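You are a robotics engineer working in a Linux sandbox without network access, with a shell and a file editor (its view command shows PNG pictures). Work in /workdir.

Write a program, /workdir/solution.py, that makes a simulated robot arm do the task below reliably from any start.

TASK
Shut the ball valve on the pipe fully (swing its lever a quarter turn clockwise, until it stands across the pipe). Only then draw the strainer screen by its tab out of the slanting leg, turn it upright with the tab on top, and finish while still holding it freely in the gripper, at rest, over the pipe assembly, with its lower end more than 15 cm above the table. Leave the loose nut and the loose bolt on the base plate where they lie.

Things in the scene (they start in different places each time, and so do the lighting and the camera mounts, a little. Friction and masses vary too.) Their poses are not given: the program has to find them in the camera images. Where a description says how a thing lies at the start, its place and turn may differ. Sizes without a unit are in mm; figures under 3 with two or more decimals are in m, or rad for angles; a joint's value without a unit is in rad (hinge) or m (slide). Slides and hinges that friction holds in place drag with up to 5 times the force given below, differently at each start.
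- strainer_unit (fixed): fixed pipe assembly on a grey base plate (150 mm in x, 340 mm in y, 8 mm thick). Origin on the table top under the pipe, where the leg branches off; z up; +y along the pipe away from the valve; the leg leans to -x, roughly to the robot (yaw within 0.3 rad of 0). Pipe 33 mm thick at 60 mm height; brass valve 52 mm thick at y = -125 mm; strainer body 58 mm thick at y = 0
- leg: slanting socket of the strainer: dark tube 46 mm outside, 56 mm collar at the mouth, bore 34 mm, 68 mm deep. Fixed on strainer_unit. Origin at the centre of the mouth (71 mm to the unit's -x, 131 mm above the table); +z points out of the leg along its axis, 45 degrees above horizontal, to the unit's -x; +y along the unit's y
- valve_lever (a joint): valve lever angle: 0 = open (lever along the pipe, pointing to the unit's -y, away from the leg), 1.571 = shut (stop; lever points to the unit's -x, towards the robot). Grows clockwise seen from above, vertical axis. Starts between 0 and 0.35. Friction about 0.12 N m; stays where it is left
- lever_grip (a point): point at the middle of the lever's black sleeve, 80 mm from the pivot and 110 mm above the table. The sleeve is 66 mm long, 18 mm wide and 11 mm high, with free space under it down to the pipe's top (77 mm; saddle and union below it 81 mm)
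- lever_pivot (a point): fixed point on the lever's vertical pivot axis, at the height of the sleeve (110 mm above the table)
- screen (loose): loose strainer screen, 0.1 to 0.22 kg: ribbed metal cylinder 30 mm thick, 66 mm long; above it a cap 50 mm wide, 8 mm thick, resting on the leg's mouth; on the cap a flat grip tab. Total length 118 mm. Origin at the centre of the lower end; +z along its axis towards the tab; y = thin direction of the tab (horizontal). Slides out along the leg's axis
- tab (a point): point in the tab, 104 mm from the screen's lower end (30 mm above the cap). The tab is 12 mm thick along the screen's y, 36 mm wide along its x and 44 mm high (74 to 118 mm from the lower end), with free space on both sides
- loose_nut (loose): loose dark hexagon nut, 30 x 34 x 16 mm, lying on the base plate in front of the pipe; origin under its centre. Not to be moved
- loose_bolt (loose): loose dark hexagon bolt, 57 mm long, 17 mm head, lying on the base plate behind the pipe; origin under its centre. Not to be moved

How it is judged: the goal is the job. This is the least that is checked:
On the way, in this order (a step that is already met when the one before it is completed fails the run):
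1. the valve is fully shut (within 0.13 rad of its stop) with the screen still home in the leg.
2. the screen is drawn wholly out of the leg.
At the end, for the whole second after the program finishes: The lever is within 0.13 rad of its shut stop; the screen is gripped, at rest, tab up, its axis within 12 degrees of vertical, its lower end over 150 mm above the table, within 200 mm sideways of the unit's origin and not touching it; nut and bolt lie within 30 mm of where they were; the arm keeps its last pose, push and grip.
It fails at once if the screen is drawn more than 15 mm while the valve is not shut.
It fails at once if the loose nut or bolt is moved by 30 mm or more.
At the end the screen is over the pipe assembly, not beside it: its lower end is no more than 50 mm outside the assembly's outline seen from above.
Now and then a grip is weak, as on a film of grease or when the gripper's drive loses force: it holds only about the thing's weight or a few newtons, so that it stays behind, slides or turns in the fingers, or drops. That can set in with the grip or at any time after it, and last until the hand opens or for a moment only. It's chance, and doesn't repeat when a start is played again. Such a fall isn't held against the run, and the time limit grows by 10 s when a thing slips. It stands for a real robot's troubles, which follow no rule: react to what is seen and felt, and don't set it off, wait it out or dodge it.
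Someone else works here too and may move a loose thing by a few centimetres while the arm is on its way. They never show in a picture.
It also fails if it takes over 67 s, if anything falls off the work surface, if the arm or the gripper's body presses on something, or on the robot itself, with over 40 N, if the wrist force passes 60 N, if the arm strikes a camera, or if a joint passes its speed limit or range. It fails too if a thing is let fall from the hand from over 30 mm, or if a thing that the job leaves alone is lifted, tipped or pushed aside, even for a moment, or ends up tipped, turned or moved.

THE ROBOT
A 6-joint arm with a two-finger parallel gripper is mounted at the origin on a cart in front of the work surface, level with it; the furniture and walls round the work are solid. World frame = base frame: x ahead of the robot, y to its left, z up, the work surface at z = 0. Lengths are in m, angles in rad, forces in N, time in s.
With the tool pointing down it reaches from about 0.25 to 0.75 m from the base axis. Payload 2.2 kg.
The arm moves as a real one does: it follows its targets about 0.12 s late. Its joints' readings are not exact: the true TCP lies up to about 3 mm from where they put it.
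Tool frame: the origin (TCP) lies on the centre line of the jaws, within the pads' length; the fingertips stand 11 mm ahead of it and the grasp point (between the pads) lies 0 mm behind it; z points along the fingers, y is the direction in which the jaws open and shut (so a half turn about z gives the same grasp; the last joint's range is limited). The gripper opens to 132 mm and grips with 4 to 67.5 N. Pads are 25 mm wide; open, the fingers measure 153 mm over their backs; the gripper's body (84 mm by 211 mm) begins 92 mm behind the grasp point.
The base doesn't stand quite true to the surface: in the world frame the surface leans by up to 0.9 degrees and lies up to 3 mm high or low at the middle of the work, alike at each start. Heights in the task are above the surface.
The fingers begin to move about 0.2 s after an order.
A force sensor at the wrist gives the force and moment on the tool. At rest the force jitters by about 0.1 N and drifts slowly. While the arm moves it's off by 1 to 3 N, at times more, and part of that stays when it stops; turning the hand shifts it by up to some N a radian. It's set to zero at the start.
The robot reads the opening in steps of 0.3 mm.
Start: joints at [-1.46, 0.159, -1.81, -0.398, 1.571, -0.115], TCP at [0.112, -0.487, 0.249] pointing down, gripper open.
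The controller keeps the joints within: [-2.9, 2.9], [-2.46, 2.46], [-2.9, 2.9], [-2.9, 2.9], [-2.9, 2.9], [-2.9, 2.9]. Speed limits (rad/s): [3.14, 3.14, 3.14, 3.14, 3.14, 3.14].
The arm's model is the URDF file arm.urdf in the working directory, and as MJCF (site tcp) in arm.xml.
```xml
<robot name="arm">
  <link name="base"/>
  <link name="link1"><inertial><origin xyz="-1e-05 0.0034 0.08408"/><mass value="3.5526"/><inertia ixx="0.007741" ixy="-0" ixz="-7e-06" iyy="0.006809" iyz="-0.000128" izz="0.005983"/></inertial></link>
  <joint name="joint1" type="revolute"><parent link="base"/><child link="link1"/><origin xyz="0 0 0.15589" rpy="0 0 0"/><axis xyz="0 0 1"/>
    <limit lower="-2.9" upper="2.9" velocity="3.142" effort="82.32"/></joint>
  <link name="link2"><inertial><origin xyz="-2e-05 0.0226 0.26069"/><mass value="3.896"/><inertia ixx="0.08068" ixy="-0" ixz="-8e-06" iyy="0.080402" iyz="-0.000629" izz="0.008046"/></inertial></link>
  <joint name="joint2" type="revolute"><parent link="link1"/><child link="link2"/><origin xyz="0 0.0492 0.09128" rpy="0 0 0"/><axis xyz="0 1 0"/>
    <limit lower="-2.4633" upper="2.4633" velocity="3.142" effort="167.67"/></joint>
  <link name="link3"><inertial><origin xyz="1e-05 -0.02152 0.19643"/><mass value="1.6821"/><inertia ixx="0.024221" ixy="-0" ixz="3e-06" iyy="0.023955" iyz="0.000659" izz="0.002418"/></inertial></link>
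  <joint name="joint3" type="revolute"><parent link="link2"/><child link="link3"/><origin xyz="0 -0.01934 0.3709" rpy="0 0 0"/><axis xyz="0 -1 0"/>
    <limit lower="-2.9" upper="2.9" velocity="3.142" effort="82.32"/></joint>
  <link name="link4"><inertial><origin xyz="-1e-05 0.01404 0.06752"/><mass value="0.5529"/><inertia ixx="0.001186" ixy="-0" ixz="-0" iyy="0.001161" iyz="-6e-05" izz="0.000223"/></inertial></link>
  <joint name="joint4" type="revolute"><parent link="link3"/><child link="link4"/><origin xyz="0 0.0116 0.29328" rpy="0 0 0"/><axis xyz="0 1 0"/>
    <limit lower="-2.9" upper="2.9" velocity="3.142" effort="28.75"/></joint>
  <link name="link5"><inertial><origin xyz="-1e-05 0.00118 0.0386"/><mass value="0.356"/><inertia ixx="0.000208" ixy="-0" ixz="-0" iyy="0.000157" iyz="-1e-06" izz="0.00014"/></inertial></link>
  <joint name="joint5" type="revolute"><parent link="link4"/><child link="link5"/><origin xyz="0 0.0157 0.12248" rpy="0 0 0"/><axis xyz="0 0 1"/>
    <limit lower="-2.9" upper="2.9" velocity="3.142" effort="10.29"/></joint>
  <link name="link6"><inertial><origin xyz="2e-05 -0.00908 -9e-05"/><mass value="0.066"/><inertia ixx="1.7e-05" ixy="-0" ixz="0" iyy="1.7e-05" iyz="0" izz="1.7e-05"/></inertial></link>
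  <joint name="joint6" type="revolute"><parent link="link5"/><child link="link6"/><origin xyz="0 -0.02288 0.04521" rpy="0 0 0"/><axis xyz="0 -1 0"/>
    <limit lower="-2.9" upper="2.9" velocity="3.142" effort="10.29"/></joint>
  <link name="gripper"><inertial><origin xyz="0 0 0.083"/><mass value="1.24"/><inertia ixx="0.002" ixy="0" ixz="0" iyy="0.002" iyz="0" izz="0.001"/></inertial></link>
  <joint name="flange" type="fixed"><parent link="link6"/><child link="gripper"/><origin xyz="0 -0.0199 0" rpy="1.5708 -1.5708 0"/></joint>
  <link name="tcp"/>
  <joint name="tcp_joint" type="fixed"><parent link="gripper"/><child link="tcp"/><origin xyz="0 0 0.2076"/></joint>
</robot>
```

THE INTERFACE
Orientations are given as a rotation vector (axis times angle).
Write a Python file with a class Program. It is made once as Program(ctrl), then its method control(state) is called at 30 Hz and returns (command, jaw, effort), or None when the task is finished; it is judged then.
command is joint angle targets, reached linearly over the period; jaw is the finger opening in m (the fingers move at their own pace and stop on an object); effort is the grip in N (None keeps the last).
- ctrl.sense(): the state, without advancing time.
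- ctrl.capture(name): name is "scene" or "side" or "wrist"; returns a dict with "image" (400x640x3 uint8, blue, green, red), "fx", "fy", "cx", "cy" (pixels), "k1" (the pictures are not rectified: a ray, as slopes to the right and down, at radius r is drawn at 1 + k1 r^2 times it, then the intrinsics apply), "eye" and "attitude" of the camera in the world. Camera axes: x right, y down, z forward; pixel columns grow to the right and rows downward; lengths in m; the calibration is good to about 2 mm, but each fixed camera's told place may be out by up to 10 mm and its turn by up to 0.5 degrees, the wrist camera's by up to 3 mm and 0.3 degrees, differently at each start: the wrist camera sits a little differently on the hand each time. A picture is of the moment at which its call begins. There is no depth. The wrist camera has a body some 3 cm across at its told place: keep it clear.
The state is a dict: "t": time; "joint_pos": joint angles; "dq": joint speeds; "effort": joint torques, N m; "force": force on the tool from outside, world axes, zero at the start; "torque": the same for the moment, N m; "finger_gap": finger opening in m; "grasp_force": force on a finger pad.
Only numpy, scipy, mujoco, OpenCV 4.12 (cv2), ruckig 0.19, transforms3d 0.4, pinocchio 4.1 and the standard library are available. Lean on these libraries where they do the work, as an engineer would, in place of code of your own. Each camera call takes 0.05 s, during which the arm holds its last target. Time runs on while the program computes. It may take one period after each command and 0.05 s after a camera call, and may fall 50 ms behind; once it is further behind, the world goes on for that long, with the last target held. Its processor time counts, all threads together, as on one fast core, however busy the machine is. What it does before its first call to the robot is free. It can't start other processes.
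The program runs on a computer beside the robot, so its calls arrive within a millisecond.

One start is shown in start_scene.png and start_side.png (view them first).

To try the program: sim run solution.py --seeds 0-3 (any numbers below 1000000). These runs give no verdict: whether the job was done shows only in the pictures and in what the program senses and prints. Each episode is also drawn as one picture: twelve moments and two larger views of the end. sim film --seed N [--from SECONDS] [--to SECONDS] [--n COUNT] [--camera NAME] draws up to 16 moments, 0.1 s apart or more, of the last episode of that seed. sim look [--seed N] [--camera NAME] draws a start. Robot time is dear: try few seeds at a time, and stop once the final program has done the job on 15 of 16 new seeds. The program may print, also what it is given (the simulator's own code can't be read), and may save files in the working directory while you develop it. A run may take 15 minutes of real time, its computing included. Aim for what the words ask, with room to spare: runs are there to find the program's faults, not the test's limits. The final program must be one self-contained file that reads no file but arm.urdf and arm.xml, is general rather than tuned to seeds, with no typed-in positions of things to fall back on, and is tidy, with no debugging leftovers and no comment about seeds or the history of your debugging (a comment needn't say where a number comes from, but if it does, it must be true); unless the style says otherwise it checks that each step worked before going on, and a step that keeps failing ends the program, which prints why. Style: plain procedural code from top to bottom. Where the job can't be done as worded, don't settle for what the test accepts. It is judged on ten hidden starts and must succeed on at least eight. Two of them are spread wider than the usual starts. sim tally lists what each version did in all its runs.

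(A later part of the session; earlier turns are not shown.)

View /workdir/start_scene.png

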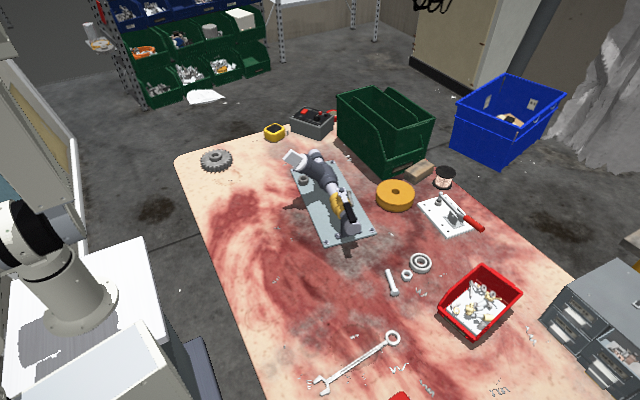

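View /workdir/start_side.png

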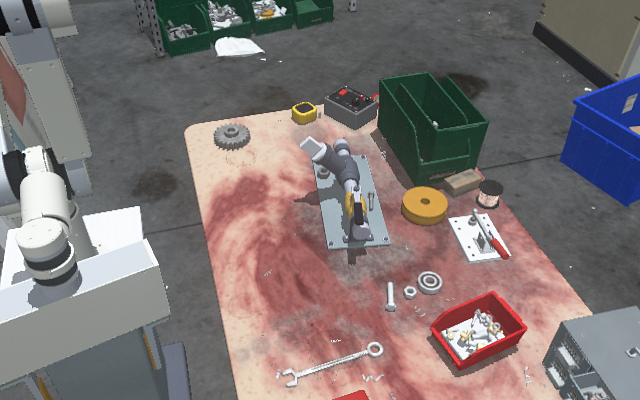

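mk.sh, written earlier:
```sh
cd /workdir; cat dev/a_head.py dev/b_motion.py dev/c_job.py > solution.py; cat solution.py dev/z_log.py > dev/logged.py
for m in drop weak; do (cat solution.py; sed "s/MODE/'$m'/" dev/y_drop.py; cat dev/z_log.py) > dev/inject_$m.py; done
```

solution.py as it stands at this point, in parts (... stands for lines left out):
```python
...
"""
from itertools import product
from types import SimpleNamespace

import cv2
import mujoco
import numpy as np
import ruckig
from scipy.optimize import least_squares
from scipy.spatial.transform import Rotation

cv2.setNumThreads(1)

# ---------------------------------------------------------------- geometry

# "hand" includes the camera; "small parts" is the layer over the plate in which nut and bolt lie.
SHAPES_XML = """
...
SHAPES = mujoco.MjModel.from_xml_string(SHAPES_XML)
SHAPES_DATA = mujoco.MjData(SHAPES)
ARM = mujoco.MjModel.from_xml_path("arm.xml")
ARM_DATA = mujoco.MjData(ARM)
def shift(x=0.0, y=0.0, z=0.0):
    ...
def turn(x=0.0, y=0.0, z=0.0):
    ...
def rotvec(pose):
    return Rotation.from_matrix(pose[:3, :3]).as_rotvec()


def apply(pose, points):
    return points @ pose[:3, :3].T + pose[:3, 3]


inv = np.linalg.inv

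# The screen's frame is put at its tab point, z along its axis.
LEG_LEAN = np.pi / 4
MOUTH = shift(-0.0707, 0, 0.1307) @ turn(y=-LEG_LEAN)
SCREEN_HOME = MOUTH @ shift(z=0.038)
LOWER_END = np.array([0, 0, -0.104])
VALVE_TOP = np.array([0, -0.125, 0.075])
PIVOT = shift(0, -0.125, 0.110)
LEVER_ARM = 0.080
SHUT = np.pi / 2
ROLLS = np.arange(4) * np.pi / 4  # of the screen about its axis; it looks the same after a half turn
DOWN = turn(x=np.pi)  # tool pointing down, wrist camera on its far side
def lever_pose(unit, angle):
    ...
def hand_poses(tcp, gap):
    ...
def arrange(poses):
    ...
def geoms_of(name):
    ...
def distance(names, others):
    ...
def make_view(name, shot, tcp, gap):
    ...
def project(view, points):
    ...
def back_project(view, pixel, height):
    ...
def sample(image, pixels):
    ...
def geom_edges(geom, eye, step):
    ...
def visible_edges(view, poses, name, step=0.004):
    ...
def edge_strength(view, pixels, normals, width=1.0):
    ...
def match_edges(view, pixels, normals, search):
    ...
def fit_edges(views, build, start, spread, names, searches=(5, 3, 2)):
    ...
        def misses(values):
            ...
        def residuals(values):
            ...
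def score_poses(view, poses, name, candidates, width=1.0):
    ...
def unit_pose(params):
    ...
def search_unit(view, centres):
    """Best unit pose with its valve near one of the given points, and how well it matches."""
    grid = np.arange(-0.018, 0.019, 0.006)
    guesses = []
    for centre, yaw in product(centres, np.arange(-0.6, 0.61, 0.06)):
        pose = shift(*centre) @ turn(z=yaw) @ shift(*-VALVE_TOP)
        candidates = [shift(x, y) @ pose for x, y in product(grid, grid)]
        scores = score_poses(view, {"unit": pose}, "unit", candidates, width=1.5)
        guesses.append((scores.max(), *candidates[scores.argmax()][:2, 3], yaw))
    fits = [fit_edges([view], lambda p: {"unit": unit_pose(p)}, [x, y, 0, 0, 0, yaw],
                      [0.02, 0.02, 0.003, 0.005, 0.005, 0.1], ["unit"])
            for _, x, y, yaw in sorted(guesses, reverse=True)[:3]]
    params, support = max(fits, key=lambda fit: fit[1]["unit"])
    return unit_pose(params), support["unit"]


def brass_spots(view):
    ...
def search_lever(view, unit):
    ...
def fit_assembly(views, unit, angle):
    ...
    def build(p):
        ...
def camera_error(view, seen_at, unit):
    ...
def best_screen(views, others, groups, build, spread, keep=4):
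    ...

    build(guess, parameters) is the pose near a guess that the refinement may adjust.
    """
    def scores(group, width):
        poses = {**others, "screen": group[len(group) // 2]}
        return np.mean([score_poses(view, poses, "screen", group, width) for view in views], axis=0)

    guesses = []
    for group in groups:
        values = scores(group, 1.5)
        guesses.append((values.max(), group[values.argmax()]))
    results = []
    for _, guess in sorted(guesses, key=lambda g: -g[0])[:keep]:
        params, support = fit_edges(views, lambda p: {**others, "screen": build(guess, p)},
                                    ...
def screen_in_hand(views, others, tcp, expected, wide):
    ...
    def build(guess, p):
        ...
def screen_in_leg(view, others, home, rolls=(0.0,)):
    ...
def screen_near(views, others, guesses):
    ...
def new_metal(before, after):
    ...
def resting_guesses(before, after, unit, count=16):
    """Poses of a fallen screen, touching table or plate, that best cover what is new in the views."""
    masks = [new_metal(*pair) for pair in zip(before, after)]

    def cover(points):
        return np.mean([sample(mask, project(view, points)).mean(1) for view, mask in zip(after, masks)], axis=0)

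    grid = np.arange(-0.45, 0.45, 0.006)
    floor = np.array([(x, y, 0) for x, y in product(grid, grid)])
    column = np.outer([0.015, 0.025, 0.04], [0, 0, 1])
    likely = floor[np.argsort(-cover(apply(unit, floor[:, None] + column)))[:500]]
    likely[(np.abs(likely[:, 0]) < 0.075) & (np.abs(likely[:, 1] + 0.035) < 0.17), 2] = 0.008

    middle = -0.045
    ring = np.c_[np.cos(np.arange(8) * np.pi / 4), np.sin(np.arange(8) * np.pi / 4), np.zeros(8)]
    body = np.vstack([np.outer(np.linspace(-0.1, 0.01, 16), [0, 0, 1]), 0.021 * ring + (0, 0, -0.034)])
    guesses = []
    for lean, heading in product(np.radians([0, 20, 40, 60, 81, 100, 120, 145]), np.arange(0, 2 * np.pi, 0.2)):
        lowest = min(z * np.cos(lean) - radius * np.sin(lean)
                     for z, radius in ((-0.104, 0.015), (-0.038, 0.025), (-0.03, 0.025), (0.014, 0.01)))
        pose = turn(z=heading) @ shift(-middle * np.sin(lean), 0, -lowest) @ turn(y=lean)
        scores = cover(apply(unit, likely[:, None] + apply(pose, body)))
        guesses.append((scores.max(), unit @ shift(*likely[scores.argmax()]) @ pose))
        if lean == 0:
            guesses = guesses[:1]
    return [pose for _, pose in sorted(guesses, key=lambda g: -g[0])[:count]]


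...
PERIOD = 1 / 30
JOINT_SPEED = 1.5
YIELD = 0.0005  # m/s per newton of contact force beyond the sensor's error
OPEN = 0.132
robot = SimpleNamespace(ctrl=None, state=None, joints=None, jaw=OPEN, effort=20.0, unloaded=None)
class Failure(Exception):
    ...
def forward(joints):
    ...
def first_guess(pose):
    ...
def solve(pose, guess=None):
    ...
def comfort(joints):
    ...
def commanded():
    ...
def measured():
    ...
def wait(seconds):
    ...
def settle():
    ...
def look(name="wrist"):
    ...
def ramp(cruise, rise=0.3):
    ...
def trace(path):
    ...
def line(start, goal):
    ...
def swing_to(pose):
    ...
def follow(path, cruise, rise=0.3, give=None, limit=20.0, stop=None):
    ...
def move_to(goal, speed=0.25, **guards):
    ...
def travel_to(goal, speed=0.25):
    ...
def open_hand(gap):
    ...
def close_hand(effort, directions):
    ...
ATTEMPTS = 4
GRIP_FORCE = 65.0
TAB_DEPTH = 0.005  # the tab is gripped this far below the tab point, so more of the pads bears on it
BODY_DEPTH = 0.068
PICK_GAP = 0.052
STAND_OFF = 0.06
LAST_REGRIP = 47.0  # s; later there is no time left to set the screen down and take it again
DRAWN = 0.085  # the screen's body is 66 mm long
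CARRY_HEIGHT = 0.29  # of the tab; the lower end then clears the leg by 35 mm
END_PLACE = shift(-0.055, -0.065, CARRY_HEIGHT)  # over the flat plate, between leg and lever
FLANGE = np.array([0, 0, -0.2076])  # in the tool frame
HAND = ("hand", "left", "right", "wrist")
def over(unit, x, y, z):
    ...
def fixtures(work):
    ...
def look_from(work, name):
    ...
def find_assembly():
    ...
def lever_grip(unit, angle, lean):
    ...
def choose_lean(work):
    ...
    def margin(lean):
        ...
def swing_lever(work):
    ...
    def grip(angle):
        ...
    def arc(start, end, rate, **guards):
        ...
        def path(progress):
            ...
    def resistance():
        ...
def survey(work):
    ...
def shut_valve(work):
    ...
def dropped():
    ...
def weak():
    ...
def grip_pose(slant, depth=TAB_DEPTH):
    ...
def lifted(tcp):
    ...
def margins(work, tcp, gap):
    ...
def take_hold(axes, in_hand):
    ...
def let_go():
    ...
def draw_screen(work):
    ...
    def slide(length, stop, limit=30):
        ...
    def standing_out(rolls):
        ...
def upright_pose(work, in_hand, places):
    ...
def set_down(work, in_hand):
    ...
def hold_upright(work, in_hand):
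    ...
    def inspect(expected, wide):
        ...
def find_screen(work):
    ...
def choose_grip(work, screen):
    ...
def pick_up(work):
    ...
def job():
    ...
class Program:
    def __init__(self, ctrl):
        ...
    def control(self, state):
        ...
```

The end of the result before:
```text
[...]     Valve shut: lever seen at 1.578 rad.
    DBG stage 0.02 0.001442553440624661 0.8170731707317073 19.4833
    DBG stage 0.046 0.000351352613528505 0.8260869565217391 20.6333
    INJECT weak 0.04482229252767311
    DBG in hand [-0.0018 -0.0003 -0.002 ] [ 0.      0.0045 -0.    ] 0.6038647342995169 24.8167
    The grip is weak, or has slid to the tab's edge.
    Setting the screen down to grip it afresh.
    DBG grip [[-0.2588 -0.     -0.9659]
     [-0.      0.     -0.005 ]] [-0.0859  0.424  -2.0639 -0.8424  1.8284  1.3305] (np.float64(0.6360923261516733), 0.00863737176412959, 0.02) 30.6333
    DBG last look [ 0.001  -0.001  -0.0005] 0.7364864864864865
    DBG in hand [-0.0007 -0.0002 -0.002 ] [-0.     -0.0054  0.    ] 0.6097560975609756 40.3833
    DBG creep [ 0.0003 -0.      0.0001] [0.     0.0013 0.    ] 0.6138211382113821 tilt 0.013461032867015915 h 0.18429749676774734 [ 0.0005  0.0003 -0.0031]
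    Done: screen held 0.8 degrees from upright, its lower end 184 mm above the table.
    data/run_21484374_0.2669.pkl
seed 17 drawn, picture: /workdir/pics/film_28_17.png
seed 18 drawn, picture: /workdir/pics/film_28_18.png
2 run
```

```bash
cd /workdir; sed -i '/print("DBG/d; s/tilt < 0.09/tilt < 0.07/' dev/c_job.py; sh dev/mk.sh; awk 'length>120' solution.py; wc -l solution.py; sed -n '/^# -* arm/,$p' solution.py
```

View /workdir/pics/film_26_14.png

```text
                             - 0.3 * abs(lean) - 0.1 * abs(slant - 0.5) - 0.05 * np.linalg.norm(solve(tcp) - robot.joints))
1016 solution.py
# ---------------------------------------------------------------- arm

PERIOD = 1 / 30
JOINT_SPEED = 1.5
YIELD = 0.0005  # m/s per newton of contact force beyond the sensor's error
OPEN = 0.132
robot = SimpleNamespace(ctrl=None, state=None, joints=None, jaw=OPEN, effort=20.0, unloaded=None)


class Failure(Exception):
    """A step cannot be done; the program ends with this reason."""


def forward(joints):
    ARM_DATA.qpos[:] = joints
    mujoco.mj_kinematics(ARM, ARM_DATA)
    pose = shift(*ARM_DATA.site_xpos[0])
    pose[:3, :3] = ARM_DATA.site_xmat[0].reshape(3, 3)
    return pose


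def first_guess(pose):
    """Rough joint angles for a tool pose, with the elbow up and the wrist as it is at the start."""
    wrist = pose[:3, 3] - 0.25 * pose[:3, 2]
    heading = np.arctan2(wrist[1], wrist[0]) - 0.057 / max(np.hypot(*wrist[:2]), 0.1)
    tool = (turn(z=-heading) @ pose)[:3, :3]
    lean = np.arctan2(tool[0, 2], -tool[2, 2])
    return [heading, 0.3, -1.7, np.pi / 2 - 2.0 - lean, np.arccos(np.clip(-tool[1, 2], -1, 1)),
            np.arctan2(-tool[1, 0], -tool[1, 1])]


def solve(pose, guess=None):
    """Joint angles for a tool pose, found from a nearby guess; None if it is out of reach."""
    joints, jacobian = np.array(first_guess(pose) if guess is None else guess), np.zeros((6, 6))
    for _ in range(20):
        now = forward(joints)
        error = np.r_[pose[:3, 3] - now[:3, 3], rotvec(pose @ inv(now))]
        if np.abs(error).max() < 1e-5:
            joints = (joints + np.pi) % (2 * np.pi) - np.pi
            return joints if (np.abs(joints) < ARM.jnt_range[:, 1] - 0.05).all() else None
        mujoco.mj_comPos(ARM, ARM_DATA)
        mujoco.mj_jacSite(ARM, ARM_DATA, jacobian[:3], jacobian[3:], 0)
        step = jacobian.T @ np.linalg.solve(jacobian @ jacobian.T + 1e-5 * np.eye(6), error)
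        joints += step * min(1, 0.4 / np.abs(step).max())
    return None


def comfort(joints):
    """Margin in rad from a folded or stretched elbow and from a cramped or singular wrist."""
    if joints is None:
        return -np.inf
    return min(joints[2] + 2.7, -0.45 - joints[2], joints[3] + 2.0, 1.4 - joints[3],
               joints[4] - 0.2, 2.85 - joints[4], 2.85 - abs(joints[5]))


def commanded():
    return forward(robot.joints)


def measured():
    return forward(robot.state["joint_pos"])


def wait(seconds):
    for _ in range(round(seconds / PERIOD)):
        yield


def settle():
    yield from wait(0.2)
    for _ in range(30):
        if np.abs(robot.state["dq"]).max() < 0.01:
            return
        yield


def look(name="wrist"):
    return make_view(name, robot.ctrl.capture(name), measured(), robot.state["finger_gap"])


def ramp(cruise, rise=0.3):
    """Smooth progress from 0 to 1 per period, for a move that takes `cruise` seconds at full speed."""
    request, trajectory = ruckig.InputParameter(1), ruckig.Trajectory(1)
    speed = 1 / max(cruise, 0.02)
    request.current_position, request.target_position = [0.0], [1.0]
    request.max_velocity, request.max_acceleration = [speed], [speed / rise]
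    request.max_jerk = [speed / rise / (rise / 2)]
    ruckig.Ruckig(1).calculate(request, trajectory)
    times = np.arange(PERIOD, trajectory.duration, PERIOD)
    return [trajectory.at_time(t)[0][0] for t in times] + [1.0]


def trace(path):
    """Joint angles at even steps along path(0..1) from the present pose; None if the arm cannot follow."""
    joints = [robot.joints]
    for progress in np.linspace(0, 1, 13)[1:]:
        joints.append(solve(path(progress), joints[-1]))
        if joints[-1] is None or np.abs(joints[-1] - joints[-2]).max() > 0.7:
            return None
    return np.array(joints)


def line(start, goal):
    travel, twist = goal[:3, 3] - start[:3, 3], rotvec(inv(start) @ goal)
    return lambda progress: shift(*progress * travel) @ start @ turn(*progress * twist)


def swing_to(pose):
    """A free move in joint space."""
    start, goal = robot.joints, solve(pose)
    if goal is None:
        raise Failure("the work is out of reach")
    for progress in ramp(np.abs(goal - start).max() / JOINT_SPEED):
        robot.joints = start + progress * (goal - start)
        yield


def follow(path, cruise, rise=0.3, give=None, limit=20.0, stop=None):
    """Move the tool along path(0..1). Returns False if `limit` newtons or stop() cut it short.

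    give(progress) names the directions (rows) in which the hand yields to contact forces.
    """
    joints = trace(path)
    if joints is None:
        raise Failure("the arm cannot follow a path it needs")
    steepest = np.abs(np.diff(joints, axis=0)).max() * (len(joints) - 1)
    rest = robot.unloaded if give else robot.state["force"].copy()
    offset = np.zeros(3)
    for progress in ramp(max(cruise, steepest / JOINT_SPEED), rise):
        force = robot.state["force"] - rest
        if np.linalg.norm(force) > limit or (stop and stop()):
            robot.joints = robot.state["joint_pos"] + 0.04 * robot.state["dq"]
            return False
        if give:
            push = give(progress) @ force
            offset += np.clip(YIELD * (push - np.clip(push, -3, 3)), -0.01, 0.01) @ give(progress) * PERIOD
        target = solve(shift(*offset) @ path(progress), robot.joints)
        if target is None:
            raise Failure("the arm ran out of reach")
        robot.joints = target
        yield
    return True


def move_to(goal, speed=0.25, **guards):
    """A straight move of the tool; see follow()."""
    start = commanded()
    travel, twist = np.linalg.norm(goal[:3, 3] - start[:3, 3]), np.linalg.norm(rotvec(inv(start) @ goal))
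    return (yield from follow(line(start, goal), max(travel / speed, twist / (6 * speed)), **guards))


def travel_to(goal, speed=0.25):
    """A straight move that should touch nothing."""
    if not (yield from move_to(goal, speed)):
        raise Failure("the hand met an obstacle")


def open_hand(gap):
    robot.jaw = gap
    for _ in range(45):
        if abs(robot.state["finger_gap"] - gap) < 0.004:
            return
        yield


def close_hand(effort, directions):
    """Close the fingers lightly while the hand yields to centre itself, then grip. Returns the gap."""
    robot.unloaded = robot.state["force"].copy()
    robot.jaw = 0.0
    for robot.effort, seconds in ((12.0, 0.6), (effort, 0.35)):
        yield from follow(lambda s, here=commanded(): here, seconds, rise=0.01, give=lambda s: directions, limit=40)
    return robot.state["finger_gap"]


# ---------------------------------------------------------------- the task

ATTEMPTS = 4
GRIP_FORCE = 65.0
TAB_DEPTH = 0.005  # the tab is gripped this far below the tab point, so more of the pads bears on it
BODY_DEPTH = 0.068
PICK_GAP = 0.052
STAND_OFF = 0.06
LAST_REGRIP = 47.0  # s; later there is no time left to set the screen down and take it again
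DRAWN = 0.085  # the screen's body is 66 mm long
CARRY_HEIGHT = 0.29  # of the tab; the lower end then clears the leg by 35 mm
END_PLACE = shift(-0.055, -0.065, CARRY_HEIGHT)  # over the flat plate, between leg and lever
FLANGE = np.array([0, 0, -0.2076])  # in the tool frame
HAND = ("hand", "left", "right", "wrist")


def over(unit, x, y, z):
    return unit @ shift(x, y, z) @ DOWN


def fixtures(work):
    return {"unit": work.unit, "lever": lever_pose(work.unit, work.angle)}


def look_from(work, name):
    """A picture from a fixed camera, with the error in its told place taken out."""
    view = look(name)
    view.eye = view.eye - work.camera_errors[name]
    view.pose[:3, 3] = view.eye
    return view


def find_assembly():
    """Find the assembly with the fixed cameras, then measure it from two places with the wrist camera."""
    for _ in range(ATTEMPTS):
        sightings = {}
        for name in ("side", "scene"):
            view = look(name)
            spots = brass_spots(view)
            if spots:
                sightings[name] = (*search_unit(view, spots), view)
        if not sightings:
            continue
        rough = max(sightings.values(), key=lambda sighting: sighting[1])[0]
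        rough = shift(*rough[:2, 3]) @ turn(z=rotvec(rough)[2])
        yield from swing_to(over(rough, -0.11, 0.0, 0.27))
        yield from settle()
        views = [look()]
        yield from travel_to(over(rough, -0.06, -0.10, 0.23))
        yield from settle()
        views.append(look())
        valve = apply(rough, VALVE_TOP)
        spots = [spot for spot in brass_spots(views[1]) if np.linalg.norm(spot - valve) < 0.06]
        unit, _ = search_unit(views[1], [valve] + spots)
        work = fit_assembly(views, unit, search_lever(views[1], unit))
        if work.support["unit"] > 0.5 and min(work.support.values()) > 0.3:
            work.in_leg, work.left_at = True, None
            work.camera_errors = {name: camera_error(view, seen_at, work.unit)
                                  for name, (seen_at, support, view) in sightings.items() if support > 0.6}
            return work
    raise Failure("the pipe assembly was not recognised in the pictures")


def lever_grip(unit, angle, lean):
    """The tool's pose on the sleeve, leaning towards the pivot by `lean`."""
    return lever_pose(unit, angle) @ shift(y=-LEVER_ARM) @ turn(z=np.pi / 2) @ turn(y=lean) @ DOWN


def choose_lean(work):
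    """The hand stays vertical on the lever unless the arm's reach calls for a lean."""
    def margin(lean):
        return min(comfort(solve(lever_grip(work.unit, angle, lean) @ shift(z=-back)))
                   for angle, back in product(np.linspace(work.angle, SHUT, 4), (0, STAND_OFF)))

    return max((0.0, 0.15, 0.3, 0.45), key=lambda lean: min(margin(lean), 0.2))


def swing_lever(work):
    """Grip the sleeve from above and carry it round the pivot until the stop is felt."""
    lean = choose_lean(work)

    def grip(angle):
        return lever_grip(work.unit, angle, lean)

    def arc(start, end, rate, **guards):
        offset = commanded() @ inv(grip(start))

        def path(progress):
            return offset @ grip(start + progress * (end - start))

        yield from follow(path, abs(end - start) / rate, give=lambda s: path(s)[:3, [0, 2]].T, limit=30, **guards)

    def resistance():
        arm = apply(measured(), FLANGE) - (work.unit @ PIVOT)[:3, 3]
        return robot.state["torque"][2] + np.cross(arm, robot.state["force"])[2]

    robot.jaw = PICK_GAP
    yield from travel_to(grip(work.angle) @ shift(z=-STAND_OFF))
    if (yield from move_to(grip(work.angle), 0.15)):
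        yield from settle()
        gap = yield from close_hand(18.0, commanded()[:3, [0, 2]].T)
        if 0.014 < gap < 0.026:
            nearly = max(work.angle, SHUT - 0.1)
            yield from arc(work.angle, nearly, 0.7, rise=0.5)
            yield from wait(0.2)
            drag = resistance()
            yield from arc(nearly, SHUT + 0.1, 0.15, stop=lambda: resistance() > drag + 0.6)
    yield from open_hand(PICK_GAP)
    yield from travel_to(shift(z=0.11) @ commanded())


def survey(work):
    """Pictures from all cameras, with the open hand always at the same place above the assembly."""
    robot.jaw = OPEN
    yield from swing_to(over(work.unit, -0.09, -0.03, CARRY_HEIGHT))
    yield from settle()
    return [look()] + [look_from(work, name) for name in work.camera_errors]


def shut_valve(work):
    for _ in range(ATTEMPTS):
        yield from swing_lever(work)
        work.before = yield from survey(work)
        view = work.before[0]
        seen = fit_assembly([view], work.unit, search_lever(view, work.unit))
        work.angle = seen.angle
        if abs(seen.angle - SHUT) < 0.05 and seen.support["lever"] > 0.25:
            print(f"Valve shut: lever seen at {seen.angle:.3f} rad.")
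            return
    raise Failure(f"the valve would not shut: the lever stands at {work.angle:.2f} rad")


def dropped():
    return robot.state["finger_gap"] < 0.007


def weak():
    return robot.state["grasp_force"] < GRIP_FORCE / 2


def grip_pose(slant, depth=TAB_DEPTH):
    """The tool's pose on the screen, leaning by `slant` from its axis in the tab's plane."""
    return shift(z=-depth) @ turn(y=slant) @ DOWN


def lifted(tcp):
    return shift(z=max(0, CARRY_HEIGHT - tcp[2, 3])) @ tcp


def margins(work, tcp, gap):
    """For a tool pose: the joints' margin, and the hand's distance from the fixtures and from nut and bolt."""
    joints = solve(tcp)
    if joints is None:
        return -np.inf, 0.0, 0.0
    arrange({**fixtures(work), **hand_poses(tcp, gap), "wrist": shift(*ARM_DATA.body("link4").xpos),
             "table": work.unit, "small parts": work.unit})
    return comfort(joints), distance(HAND, ("unit", "lever", "table")), distance(HAND, ("small parts",))


def take_hold(axes, in_hand):
    """Close on the screen. Returns its pose in the hand, or None if the grip is empty or weak."""
    gap = yield from close_hand(GRIP_FORCE, axes)
    if not 0.009 < gap < 0.042 or weak():
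        return None
    across_width = gap > 0.022 and inv(in_hand)[2, 3] > -BODY_DEPTH / 2
    return in_hand @ turn(z=np.pi / 2 if across_width else 0)


def let_go():
    yield from open_hand(PICK_GAP)
    yield from travel_to(commanded() @ shift(z=-STAND_OFF), 0.15)


def draw_screen(work):
    """Draw the screen out of the leg in stages. Returns its pose in the hand, or None if it slipped."""
    home, axes = work.screen, (work.unit @ MOUTH)[:3, :3].T
    stations = home, home @ shift(z=DRAWN), work.unit @ END_PLACE
    grip = max((grip_pose(slant) for slant in np.radians(np.arange(0, 51, 5))),
               key=lambda g: min(comfort(solve(station @ g)) for station in stations))

    def slide(length, stop, limit=30):
        return move_to(shift(*length * axes[2]) @ commanded(), 0.06, give=lambda s: axes[:2], limit=limit, stop=stop)

    def standing_out(rolls):
        yield from settle()
        return screen_in_leg(look(), fixtures(work), home, rolls)

    robot.jaw = PICK_GAP
    yield from travel_to(home @ grip @ shift(z=-STAND_OFF))
    out, support = yield from standing_out(ROLLS)
    if support < 0.4:
        work.in_leg = False
        return None
    pulled = out if out > 0.006 else 0.0
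    in_hand = None
    if (yield from move_to(home @ shift(z=pulled) @ grip, 0.1, limit=12)):
        yield from settle()
        in_hand = yield from take_hold(axes[:2], inv(grip))
    if in_hand is not None:
        roll = [rotvec(grip @ in_hand)[2]]
        out, _ = screen_in_leg(look(), fixtures(work), home, roll)
        bias = out - axes[2] @ measured()[:3, 3]
        for stage in (0.02, 0.046):
            moved = yield from slide(stage - pulled, lambda: dropped() or weak())
            out, support = yield from standing_out(roll)
            pulled, slip = stage, bias + axes[2] @ measured()[:3, 3] - out
            if not moved or abs(slip) > 0.005 or weak():
                break
        else:
            if (yield from slide(DRAWN - pulled, dropped)):
                return in_hand
        if not dropped():
            yield from slide(-out, dropped, limit=15)
    print("The grip on the tab did not hold: letting go and trying again.")
    yield from let_go()
    return None


def upright_pose(work, in_hand, places):
    """The tool pose nearest in the joints that holds the screen upright at one of the places, or None."""
    start, options = commanded(), []
    side = (inv(work.unit) @ start @ in_hand)[:3, 1]
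    for place, yaw in product(places, np.arctan2(-side[0], side[1]) + np.arange(0, 2 * np.pi, np.pi / 8)):
        pose = work.unit @ place @ turn(z=yaw) @ inv(in_hand)
        joint_margin, clearance, _ = margins(work, pose, robot.state["finger_gap"])
        if joint_margin > 0 and clearance > 0.012:
            effort = np.linalg.norm(solve(pose) - robot.joints)
            options.append((effort - 4 * min(joint_margin, 0.15), pose))
    for _, pose in sorted(options, key=lambda option: option[0]):
        if trace(line(start, lifted(pose @ in_hand) @ inv(in_hand))) is not None:
            return pose
    return None


def set_down(work, in_hand):
    """Stand the screen on the table before the assembly and let go. Returns False if that cannot be done."""
    places = [shift(x, y, -LOWER_END[2]) for x, y in product((-0.14, -0.17, -0.2), (-0.04, 0.0, 0.04))]
    standing = upright_pose(work, in_hand, places)
    if standing is None or robot.state["t"] > LAST_REGRIP:
        return False
    print("Setting the screen down to grip it afresh.")
    above = lifted(standing @ in_hand) @ inv(in_hand)
    for goal, speed, limit in ((above, 0.15, 15), (shift(z=0.015) @ standing, 0.15, 10),
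                               (shift(z=-0.008) @ standing, 0.02, 5)):
        if not (yield from move_to(goal, speed, rise=0.4, limit=limit, stop=dropped)):
            break
    if not dropped():
        if measured()[2, 3] - standing[2, 3] > 0.028:
            raise Failure("the screen met an obstacle on its way down to the table")
        work.left_at = standing @ in_hand
        yield from let_go()
    return True


def hold_upright(work, in_hand):
    """Bring the screen upright over the assembly. Returns True once it is seen to rest there."""
    def inspect(expected, wide):
        views = [look()] + [look_from(work, name) for name in list(work.camera_errors)[:1]]
        return screen_in_hand(views, fixtures(work), measured(), expected, wide)

    for _ in range(ATTEMPTS):
        goal = commanded() if dropped() else upright_pose(work, in_hand, [END_PLACE])
        if goal is None:
            raise Failure("the arm cannot hold the screen upright with the grip it has")
        yield from move_to(goal, 0.17, rise=0.4, stop=dropped)
        yield from settle()
        if not dropped():
            first, _ = inspect(in_hand, wide=True)
            yield from wait(0.2)
            in_hand, support = inspect(first, wide=False)
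            yield
        if dropped():
            print("The screen fell out of the hand.")
            return False
        firm = not weak() and inv(in_hand)[2, 3] < 0.012
        if not firm:
            print("The grip is weak, or has slid to the tab's edge.")
            if (yield from set_down(work, in_hand)):
                return False
        creep, screen = inv(first) @ in_hand, measured() @ in_hand
        moving = np.linalg.norm(creep[:3, 3]) > 0.003 or np.linalg.norm(rotvec(creep)) > 0.03
        tilt = np.arccos(min(screen[2, 2], 1))
        height = apply(inv(work.unit) @ screen, LOWER_END)[2]
        if support > 0.35 and not moving and tilt < 0.07 and height > 0.17:
            print(f"Done: screen held {np.degrees(tilt):.1f} degrees from upright, "
                  f"its lower end {1000 * height:.0f} mm above the table.")
            return True
    if not (yield from set_down(work, in_hand)):
        raise Failure("the screen will not stay upright in the grip")
    return False


def find_screen(work):
    """Find where the screen has come to rest. Returns its pose, or None if it is back in the leg."""
    others = fixtures(work)
    for _ in range(2):
        yield from travel_to(lifted(commanded()))
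        views = yield from survey(work)
        for _ in range(8):
            earlier = views[0]
            views = yield from survey(work)
            if (new_metal(earlier, views[0]) > 0.5).sum() < 15:
                break
        out, in_leg = screen_in_leg(views[0], others, work.screen, ROLLS)
        rough, support = screen_near(views, others, resting_guesses(work.before, views, work.unit))
        if in_leg > max(0.45, support - 0.1):
            work.in_leg = True
            return None
        x, y, _ = apply(rough, LOWER_END / 2)
        views = views[:1]
        for sideways in (-0.05, 0.05):
            pose = shift(x, y, 0.235) @ turn(z=np.arctan2(y, x)) @ shift(-0.05, sideways) @ DOWN
            if comfort(solve(pose)) > 0:
                yield from swing_to(pose)
                yield from settle()
                views.append(look())
        screen, support = screen_near(views, others, [rough])
        if support > 0.4:
            return screen
    raise Failure("the screen is nowhere to be seen on the table")


def choose_grip(work, screen):
    """The best grip on a free screen, by its tab or else by its body.

    Returns the tool's pose and the screen's pose in the hand, or None if there is no room for either.
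    """
    level = np.arctan2(screen[2, 1], screen[2, 0]) if screen[2, 2] < 0.9 else 0.0
    ends = [work.unit @ END_PLACE @ turn(z=yaw) for yaw in np.arange(0, 2 * np.pi, np.pi / 8)]
    for depth, shallow, slants in ((TAB_DEPTH, 0, (0, 15, 30, 45, 60, 70, 80, 90)), (BODY_DEPTH, 0.005, (70, 80, 90))):
        options = []
        for slant in np.radians(sorted({*slants, *np.negative(slants)})):
            grip = grip_pose(slant, depth) @ shift(z=-shallow)
            tools = [(lean, screen @ turn(z=level + half_turn + lean) @ grip)
                     for half_turn, lean in product((0, np.pi), (0, -0.2, 0.2, -0.4, 0.4))]
            at_end = max(comfort(solve(end @ grip)) for end in ends)
            for lean, tcp in tools:
                if at_end < 0.03 or tcp[2, 2] > -0.5:
                    continue
                poses = tcp, tcp @ shift(z=-STAND_OFF), lifted(tcp)
                joint_margin, clearance, spared = np.min([margins(work, pose, PICK_GAP) for pose in poses], axis=0)
                if joint_margin > 0.02 and clearance > 0.002:
                    merit = (min(joint_margin, at_end, 0.25) + 30 * min(clearance, 0.01) + 60 * min(spared, 0.003)
                             - 0.3 * abs(lean) - 0.1 * abs(slant - 0.5) - 0.05 * np.linalg.norm(solve(tcp) - robot.joints))
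                    options.append((merit, tcp, inv(grip) if depth == TAB_DEPTH else inv(tcp) @ screen))
        if options:
            return max(options, key=lambda option: option[0])[1:]
    return None


def pick_up(work):
    """Take the screen up from where it lies or stands. Returns its pose in the hand, or None."""
    screen, work.left_at = work.left_at, None
    if screen is None:
        screen = yield from find_screen(work)
    if screen is None:
        return None
    choice = choose_grip(work, screen)
    if choice is None:
        raise Failure("the screen lies where there is no room for the hand")
    tcp, in_hand = choice
    robot.jaw = PICK_GAP
    yield from travel_to(lifted(commanded()))
    yield from swing_to(lifted(tcp))
    yield from travel_to(tcp @ shift(z=-STAND_OFF))
    yield from settle()
    again, support = screen_near([look()], fixtures(work), [screen])
    if support < 0.4 or np.linalg.norm(again[:3, 3] - screen[:3, 3]) > 0.012:
        print("The screen is no longer where it was: looking for it again.")
        return None
    if (yield from move_to(tcp, 0.08, limit=10)):
        yield from settle()
        in_hand = yield from take_hold(tcp[:3, 1:].T, in_hand)
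        if in_hand is not None and (yield from move_to(shift(z=0.02) @ commanded(), 0.06, stop=weak)):
            if not (yield from move_to(lifted(commanded()), 0.2, stop=dropped)) and not dropped():
                raise Failure("the screen is caught on something")
            return in_hand
    print("The grip on the screen did not hold: letting go and trying again.")
    yield from let_go()
    return None


def job():
    work = yield from find_assembly()
    yield from shut_valve(work)
    for _ in range(2 * ATTEMPTS):
        in_hand = yield from (draw_screen(work) if work.in_leg else pick_up(work))
        if in_hand is not None:
            if (yield from hold_upright(work, in_hand)):
                return
            work.in_leg = False
    raise Failure("the screen could not be found and held firmly")


class Program:
    def __init__(self, ctrl):
        robot.ctrl = ctrl
        self.steps = job()

    def control(self, state):
        robot.state = state
        if robot.joints is None:
            robot.joints = state["joint_pos"].copy()
        try:
            next(self.steps)
        except StopIteration:
            return None
        except Failure as reason:
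            print("Stopped:", reason)
            return None
        return robot.joints, robot.jaw, robot.effort
```

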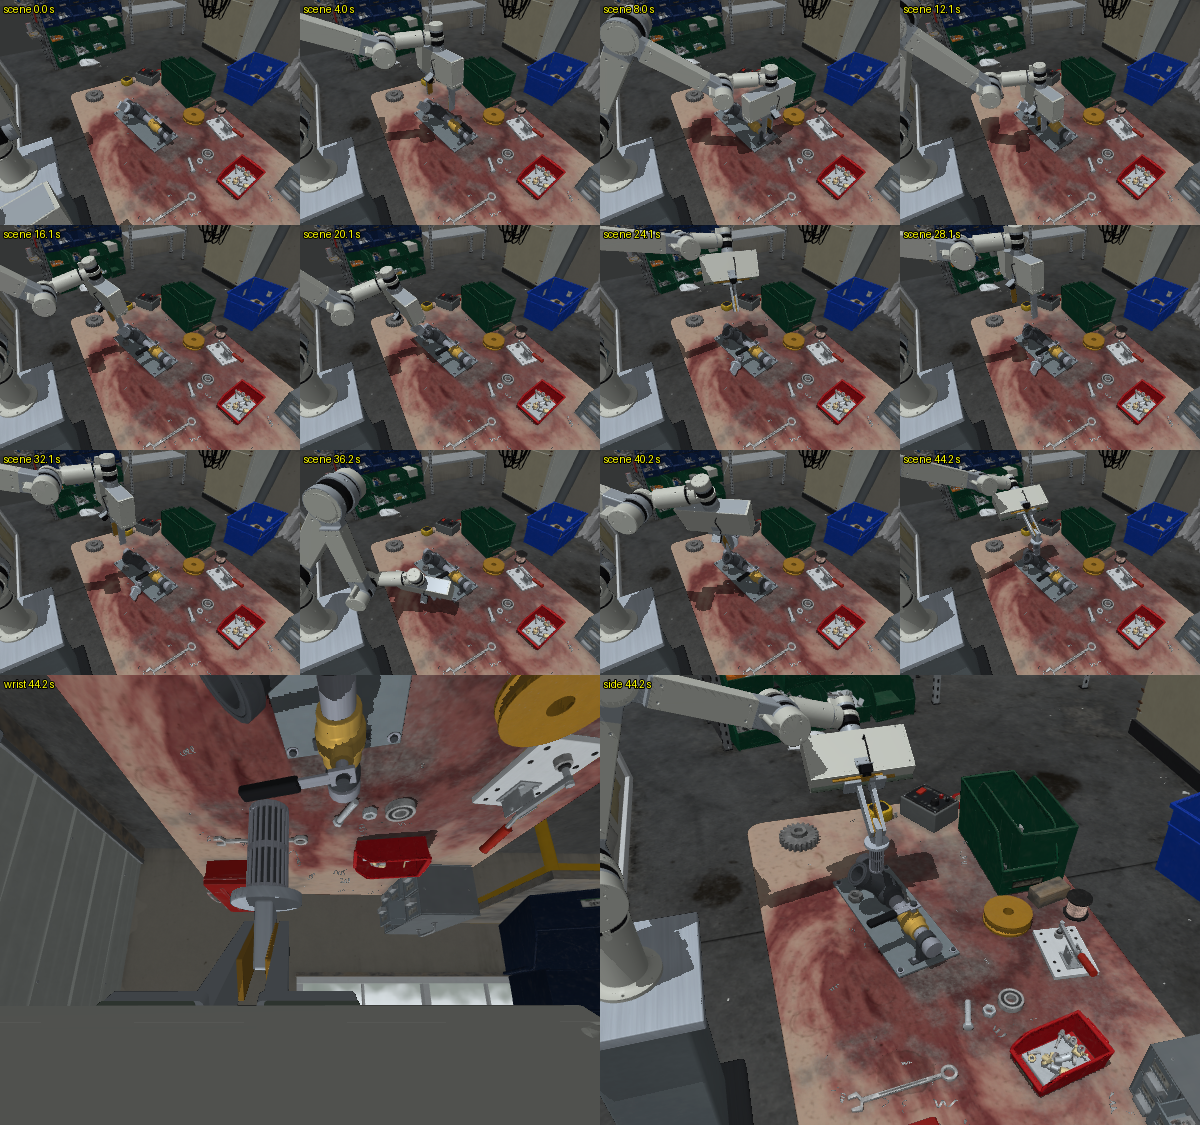

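```bash
cd /workdir; python3 - <<'E'
s=open('dev/c_job.py').read()
def rep(a,b):
    global s
    assert a in s,a
    s=s.replace(a,b)
rep('''                return in_hand
        if not dropped():
            yield from slide(-out''','''                return in_hand
            out = bias + axes[2] @ measured()[:3, 3]
        if not dropped():
            yield from slide(-out''')
rep('''            first, _ = inspect(in_hand, wide=True)
            yield from wait(0.2)
            in_hand, support = inspect(first, wide=False)
''','''            expected = in_hand
            first, _ = inspect(expected, wide=True)
            yield from wait(0.2)
            in_hand, support = inspect(first, wide=False)
''')
rep('''        creep, screen = inv(first) @ in_hand, measured() @ in_hand
        moving = np.linalg.norm(creep[:3, 3]) > 0.003 or np.linalg.norm(rotvec(creep)) > 0.03
''','''        screen = measured() @ in_hand
        moving = apart(first, in_hand, 0.003, 0.03) or apart(expected, in_hand, 0.008, 0.12)
        if moving:
            print("The screen has shifted in the fingers: correcting and looking again.")
''')
rep('''    if support < 0.4 or np.linalg.norm(again[:3, 3] - screen[:3, 3]) > 0.012:''','''    if support < 0.4 or apart(again, screen, 0.012, np.pi):''')
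rep('''                             - 0.3 * abs(lean) - 0.1 * abs(slant - 0.5) - 0.05 * np.linalg.norm(solve(tcp) - robot.joints))''','''                             - 0.3 * abs(lean) - 0.1 * abs(slant - 0.5)
                             - 0.05 * np.linalg.norm(solve(tcp) - robot.joints))''')
rep('''def shut_valve(work):
''','''def shut_valve(work):
    """Swing the lever until the wrist camera shows it at its stop."""
''')
rep('''def lifted(tcp):
    return shift(z=max(0, CARRY_HEIGHT - tcp[2, 3])) @ tcp''','''def lifted(pose):
    return shift(z=max(0, CARRY_HEIGHT - pose[2, 3])) @ pose''')
rep('''def job():
''','''def job():
    """The whole task. `work` holds what is known of the assembly and of where the screen is."""
''')
open('dev/c_job.py','w').write(s)
s=open('dev/b_motion.py').read()
rep('''    for robot.effort, seconds in ((12.0, 0.6), (effort, 0.35)):
        yield from follow(lambda s, here=commanded(): here, seconds, rise=0.01, give=lambda s: directions, limit=40)
''','''    for force, seconds in ((12.0, 0.6), (effort, 0.35)):
        robot.effort, here = force, commanded()
        yield from follow(line(here, here), seconds, rise=0.01, give=lambda s: directions, limit=40)
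''')
open('dev/b_motion.py','w').write(s)
s=open('dev/a_head.py').read()
rep('''inv = np.linalg.inv
''','''def apart(a, b, length, angle):
    """Whether two poses differ by more than a length or an angle."""
    return np.linalg.norm(a[:3, 3] - b[:3, 3]) > length or np.linalg.norm(rotvec(inv(a) @ b)) > angle

''')
rep("import ruckig\n","import ruckig\nfrom numpy.linalg import inv\n")
rep("    middle = -0.045\n","    middle = -0.045  # of the screen's length, from the tab point\n")
rep('''    guesses = []
    for lean, heading in product(np.radians([0, 20, 40, 60, 81, 100, 120, 145]), np.arange(0, 2 * np.pi, 0.2)):''','''    leaning = product(np.radians([20, 40, 60, 81, 100, 120, 145]), np.arange(0, 2 * np.pi, 0.2))
    guesses = []
    for lean, heading in [(0.0, 0.0), *leaning]:''')
rep('''        if lean == 0:
            guesses = guesses[:1]
''','')
open('dev/a_head.py','w').write(s)
E
sh dev/mk.sh; awk 'length>120' solution.py; sed -n 1,125p solution.py
mkdir -p data/looks; for s in $(seq 200 229); do for c in side scene; do sim look --seed $s --camera $c | sed 's/picture: //' | xargs -I{} mv {} data/looks/${s}_$c.png; done; done
cat > dev/t6.py <<'E'
import sys,pickle,glob; sys.path[:0]=['dev','.']
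import solution as S, numpy as np, cv2
np.set_printoptions(precision=2,suppress=True)
ref=pickle.load(open(sorted(glob.glob('data/s1_*'))[2],'rb'))
for s in range(200,230):
    o=[]
    for c in ref[:2]:
        v=S.make_view(c['name'],{**c,'image':cv2.imread(f"data/looks/{s}_{c['name']}.png")},S.shift(0,-1,0),.1); sp=S.brass_spots(v)
        u,sup=S.search_unit(v,sp); o.append(f"{len(sp)} {u[:2,3]} {S.rotvec(u)[2]:5.2f} {sup:.2f}")
    print(s,' | '.join(o))
E
OMP_NUM_THREADS=1 python3 dev/t6.py
```

```text
"""Shut the ball valve, then draw the strainer screen and hold it upright over the assembly.

Things are located by fitting the edges of a box-and-cylinder model to the camera pictures.
Poses are 4x4 matrices. Functions that move the arm are generators which yield one command per
control period; job() at the bottom is the whole task.
"""
from itertools import product
from types import SimpleNamespace

import cv2
import mujoco
import numpy as np
import ruckig
from numpy.linalg import inv
from scipy.optimize import least_squares
from scipy.spatial.transform import Rotation

cv2.setNumThreads(1)

# ---------------------------------------------------------------- geometry

# "hand" includes the camera; "small parts" is the layer over the plate in which nut and bolt lie.
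SHAPES_XML = """
<mujoco><worldbody>
  <body name="unit" mocap="true">
    <geom type="box" pos="0 -.035 .004" size=".075 .17 .004"/>
    <geom type="cylinder" fromto="0 -.2 .06 0 .1 .06" size=".0165"/>
    <geom type="cylinder" fromto="0 -.026 .06 0 .026 .06" size=".029"/>
    <geom type="cylinder" fromto="0 -.046 .06 0 .046 .06" size=".0225"/>
    <geom type="cylinder" fromto="0 -.137 .06 0 -.113 .06" size=".026"/>
    <geom type="cylinder" fromto="0 -.157 .06 0 -.093 .06" size=".0215"/>
    <geom type="cylinder" fromto="0 .076 .06 0 .094 .06" size=".0205"/>
    <geom type="cylinder" fromto="0 .099 .06 0 .117 .06" size=".0205"/>
    <geom type="cylinder" fromto="0 -.192 .06 0 -.174 .06" size=".0205"/>
    <geom type="cylinder" fromto="0 -.215 .06 0 -.197 .06" size=".0205"/>
    <geom type="cylinder" fromto="0 0 .06 -.07 0 .13" size=".023"/>
    <geom type="cylinder" fromto="-.061 0 .121 -.0707 0 .1307" size=".028"/>
  </body>
  <body name="lever" mocap="true">
    <geom type="box" pos="0 -.08 0" size=".009 .033 .0055"/>
    <geom type="box" pos="0 -.03 0" size=".0075 .017 .002"/>
    <geom type="box" size=".012 .012 .003"/>
  </body>
  <body name="screen" mocap="true">
    <geom type="cylinder" pos="0 0 -.071" size=".015 .033"/>
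    <geom type="cylinder" pos="0 0 -.034" size=".025 .004"/>
    <geom type="box" pos="0 0 -.008" size=".018 .006 .022"/>
  </body>
  <body name="hand" mocap="true">
    <geom type="box" pos="0 0 -.15" size=".042 .1055 .058"/>
    <geom type="box" pos="0 0 -.17" size=".095 .045 .05"/>
  </body>
  <body name="wrist" mocap="true"><geom type="sphere" size=".08"/></body>
  <body name="table" mocap="true"><geom type="box" pos="0 0 -.05" size="1 1 .05"/></body>
  <body name="small parts" mocap="true"><geom type="box" pos="0 -.035 .016" size=".075 .17 .009"/></body>
  <body name="left" mocap="true"><geom type="box" pos="0 .005 -.0405" size=".0125 .005 .0515"/></body>
  <body name="right" mocap="true"><geom type="box" pos="0 -.005 -.0405" size=".0125 .005 .0515"/></body>
</worldbody></mujoco>"""
SHAPES = mujoco.MjModel.from_xml_string(SHAPES_XML)
SHAPES_DATA = mujoco.MjData(SHAPES)
ARM = mujoco.MjModel.from_xml_path("arm.xml")
ARM_DATA = mujoco.MjData(ARM)


def shift(x=0.0, y=0.0, z=0.0):
    pose = np.eye(4)
    pose[:3, 3] = x, y, z
    return pose


def turn(x=0.0, y=0.0, z=0.0):
    """The pose of a rotation vector."""
    pose = np.eye(4)
    pose[:3, :3] = cv2.Rodrigues(np.array([x, y, z], float))[0]
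    return pose


def rotvec(pose):
    return Rotation.from_matrix(pose[:3, :3]).as_rotvec()


def apply(pose, points):
    return points @ pose[:3, :3].T + pose[:3, 3]


def apart(a, b, length, angle):
    """Whether two poses differ by more than a length or an angle."""
    return np.linalg.norm(a[:3, 3] - b[:3, 3]) > length or np.linalg.norm(rotvec(inv(a) @ b)) > angle


# The screen's frame is put at its tab point, z along its axis.
LEG_LEAN = np.pi / 4
MOUTH = shift(-0.0707, 0, 0.1307) @ turn(y=-LEG_LEAN)
SCREEN_HOME = MOUTH @ shift(z=0.038)
LOWER_END = np.array([0, 0, -0.104])
VALVE_TOP = np.array([0, -0.125, 0.075])
PIVOT = shift(0, -0.125, 0.110)
LEVER_ARM = 0.080
SHUT = np.pi / 2
ROLLS = np.arange(4) * np.pi / 4  # of the screen about its axis; it looks the same after a half turn
DOWN = turn(x=np.pi)  # tool pointing down, wrist camera on its far side


def lever_pose(unit, angle):
    return unit @ PIVOT @ turn(z=-angle)


def hand_poses(tcp, gap):
    return {"hand": tcp, "left": tcp @ shift(y=gap / 2), "right": tcp @ shift(y=-gap / 2)}


def arrange(poses):
    """Set the model's bodies to the given poses; the others are parked far away."""
    SHAPES_DATA.mocap_pos[:] = 0, 0, -50
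    for name, pose in poses.items():
        index = SHAPES.body(name).mocapid[0]
        SHAPES_DATA.mocap_pos[index] = pose[:3, 3]
        mujoco.mju_mat2Quat(SHAPES_DATA.mocap_quat[index], pose[:3, :3].ravel())
    mujoco.mj_kinematics(SHAPES, SHAPES_DATA)


def geoms_of(name):
    body = SHAPES.body(name)
    return range(body.geomadr[0], body.geomadr[0] + body.geomnum[0])

200 2 [0.66 0.06] -0.12 0.79 | 2 [0.7  0.01] -0.20 0.80
201 2 [0.59 0.19]  0.12 0.75 | 2 [0.61 0.17]  0.09 0.72
202 2 [0.63 0.02]  0.18 0.67 | 2 [ 0.65 -0.02]  0.09 0.67
203 2 [0.68 0.16] -0.16 0.82 | 2 [0.67 0.13] -0.16 0.82
204 2 [0.51 0.18] -0.09 0.80 | 2 [0.54 0.14] -0.16 0.76
205 2 [0.6  0.01] -0.12 0.80 | 3 [ 0.63 -0.03] -0.18 0.81
206 2 [0.55 0.12] -0.08 0.80 | 2 [0.56 0.08] -0.11 0.74
207 2 [0.57 0.06]  0.12 0.74 | 2 [0.6  0.04]  0.07 0.74
208 2 [0.66 0.07]  0.08 0.76 | 2 [0.64 0.04]  0.06 0.79
209 2 [0.6  0.04] -0.23 0.80 | 2 [0.6  0.02] -0.28 0.77
210 2 [0.58 0.1 ]  0.10 0.77 | 3 [0.57 0.07]  0.07 0.79
211 2 [0.6  0.04]  0.10 0.72 | 2 [ 0.6  -0.01]  0.09 0.73
212 2 [0.6  0.04]  0.27 0.65 | 2 [0.6  0.02]  0.17 0.73
213 2 [0.57 0.07] -0.03 0.78 | 2 [0.58 0.06] -0.04 0.79
214 2 [0.56 0.11]  0.33 0.72 | 2 [0.58 0.09]  0.27 0.72
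215 2 [0.51 0.05]  0.33 0.69 | 3 [0.54 0.01]  0.20 0.70
216 2 [0.53 0.08]  0.14 0.75 | 2 [0.53 0.06]  0.06 0.78
217 2 [0.53 0.17]  0.11 0.79 | 2 [0.52 0.16]  0.11 0.82
218 2 [0.52 0.13]  0.10 0.75 | 2 [0.51 0.09]  0.10 0.77
219 2 [0.59 0.18]  0.33 0.77 | 2 [0.59 0.14]  0.33 0.74
220 2 [0.55 0.11]  0.32 0.69 | 2 [0.59 0.05]  0.23 0.76
221 2 [0.65 0.19]  0.09 0.69 | 2 [0.63 0.13]  0.17 0.68
222 2 [0.61 0.2 ]  0.26 0.74 | 2 [0.62 0.19]  0.23 0.76
223 2 [0.5  0.15] -0.05 0.77 | 3 [0.52 0.14] -0.09 0.75
224 2 [0.61 0.09] -0.19 0.79 | 2 [0.61 0.11] -0.19 0.80
225 2 [0.5  0.12] -0.14 0.80 | 2 [0.5  0.09] -0.17 0.78
226 2 [0.55 0.19]  0.22 0.76 | 2 [0.57 0.16]  0.20 0.77
227 2 [0.66 0.14] -0.01 0.76 | 2 [0.68 0.12] -0.09 0.80
228 2 [0.58 0.15] -0.04 0.78 | 2 [0.61 0.11] -0.09 0.78
229 2 [0.5  0.13] -0.03 0.76 | 2 [0.52 0.1 ] -0.13 0.78
```

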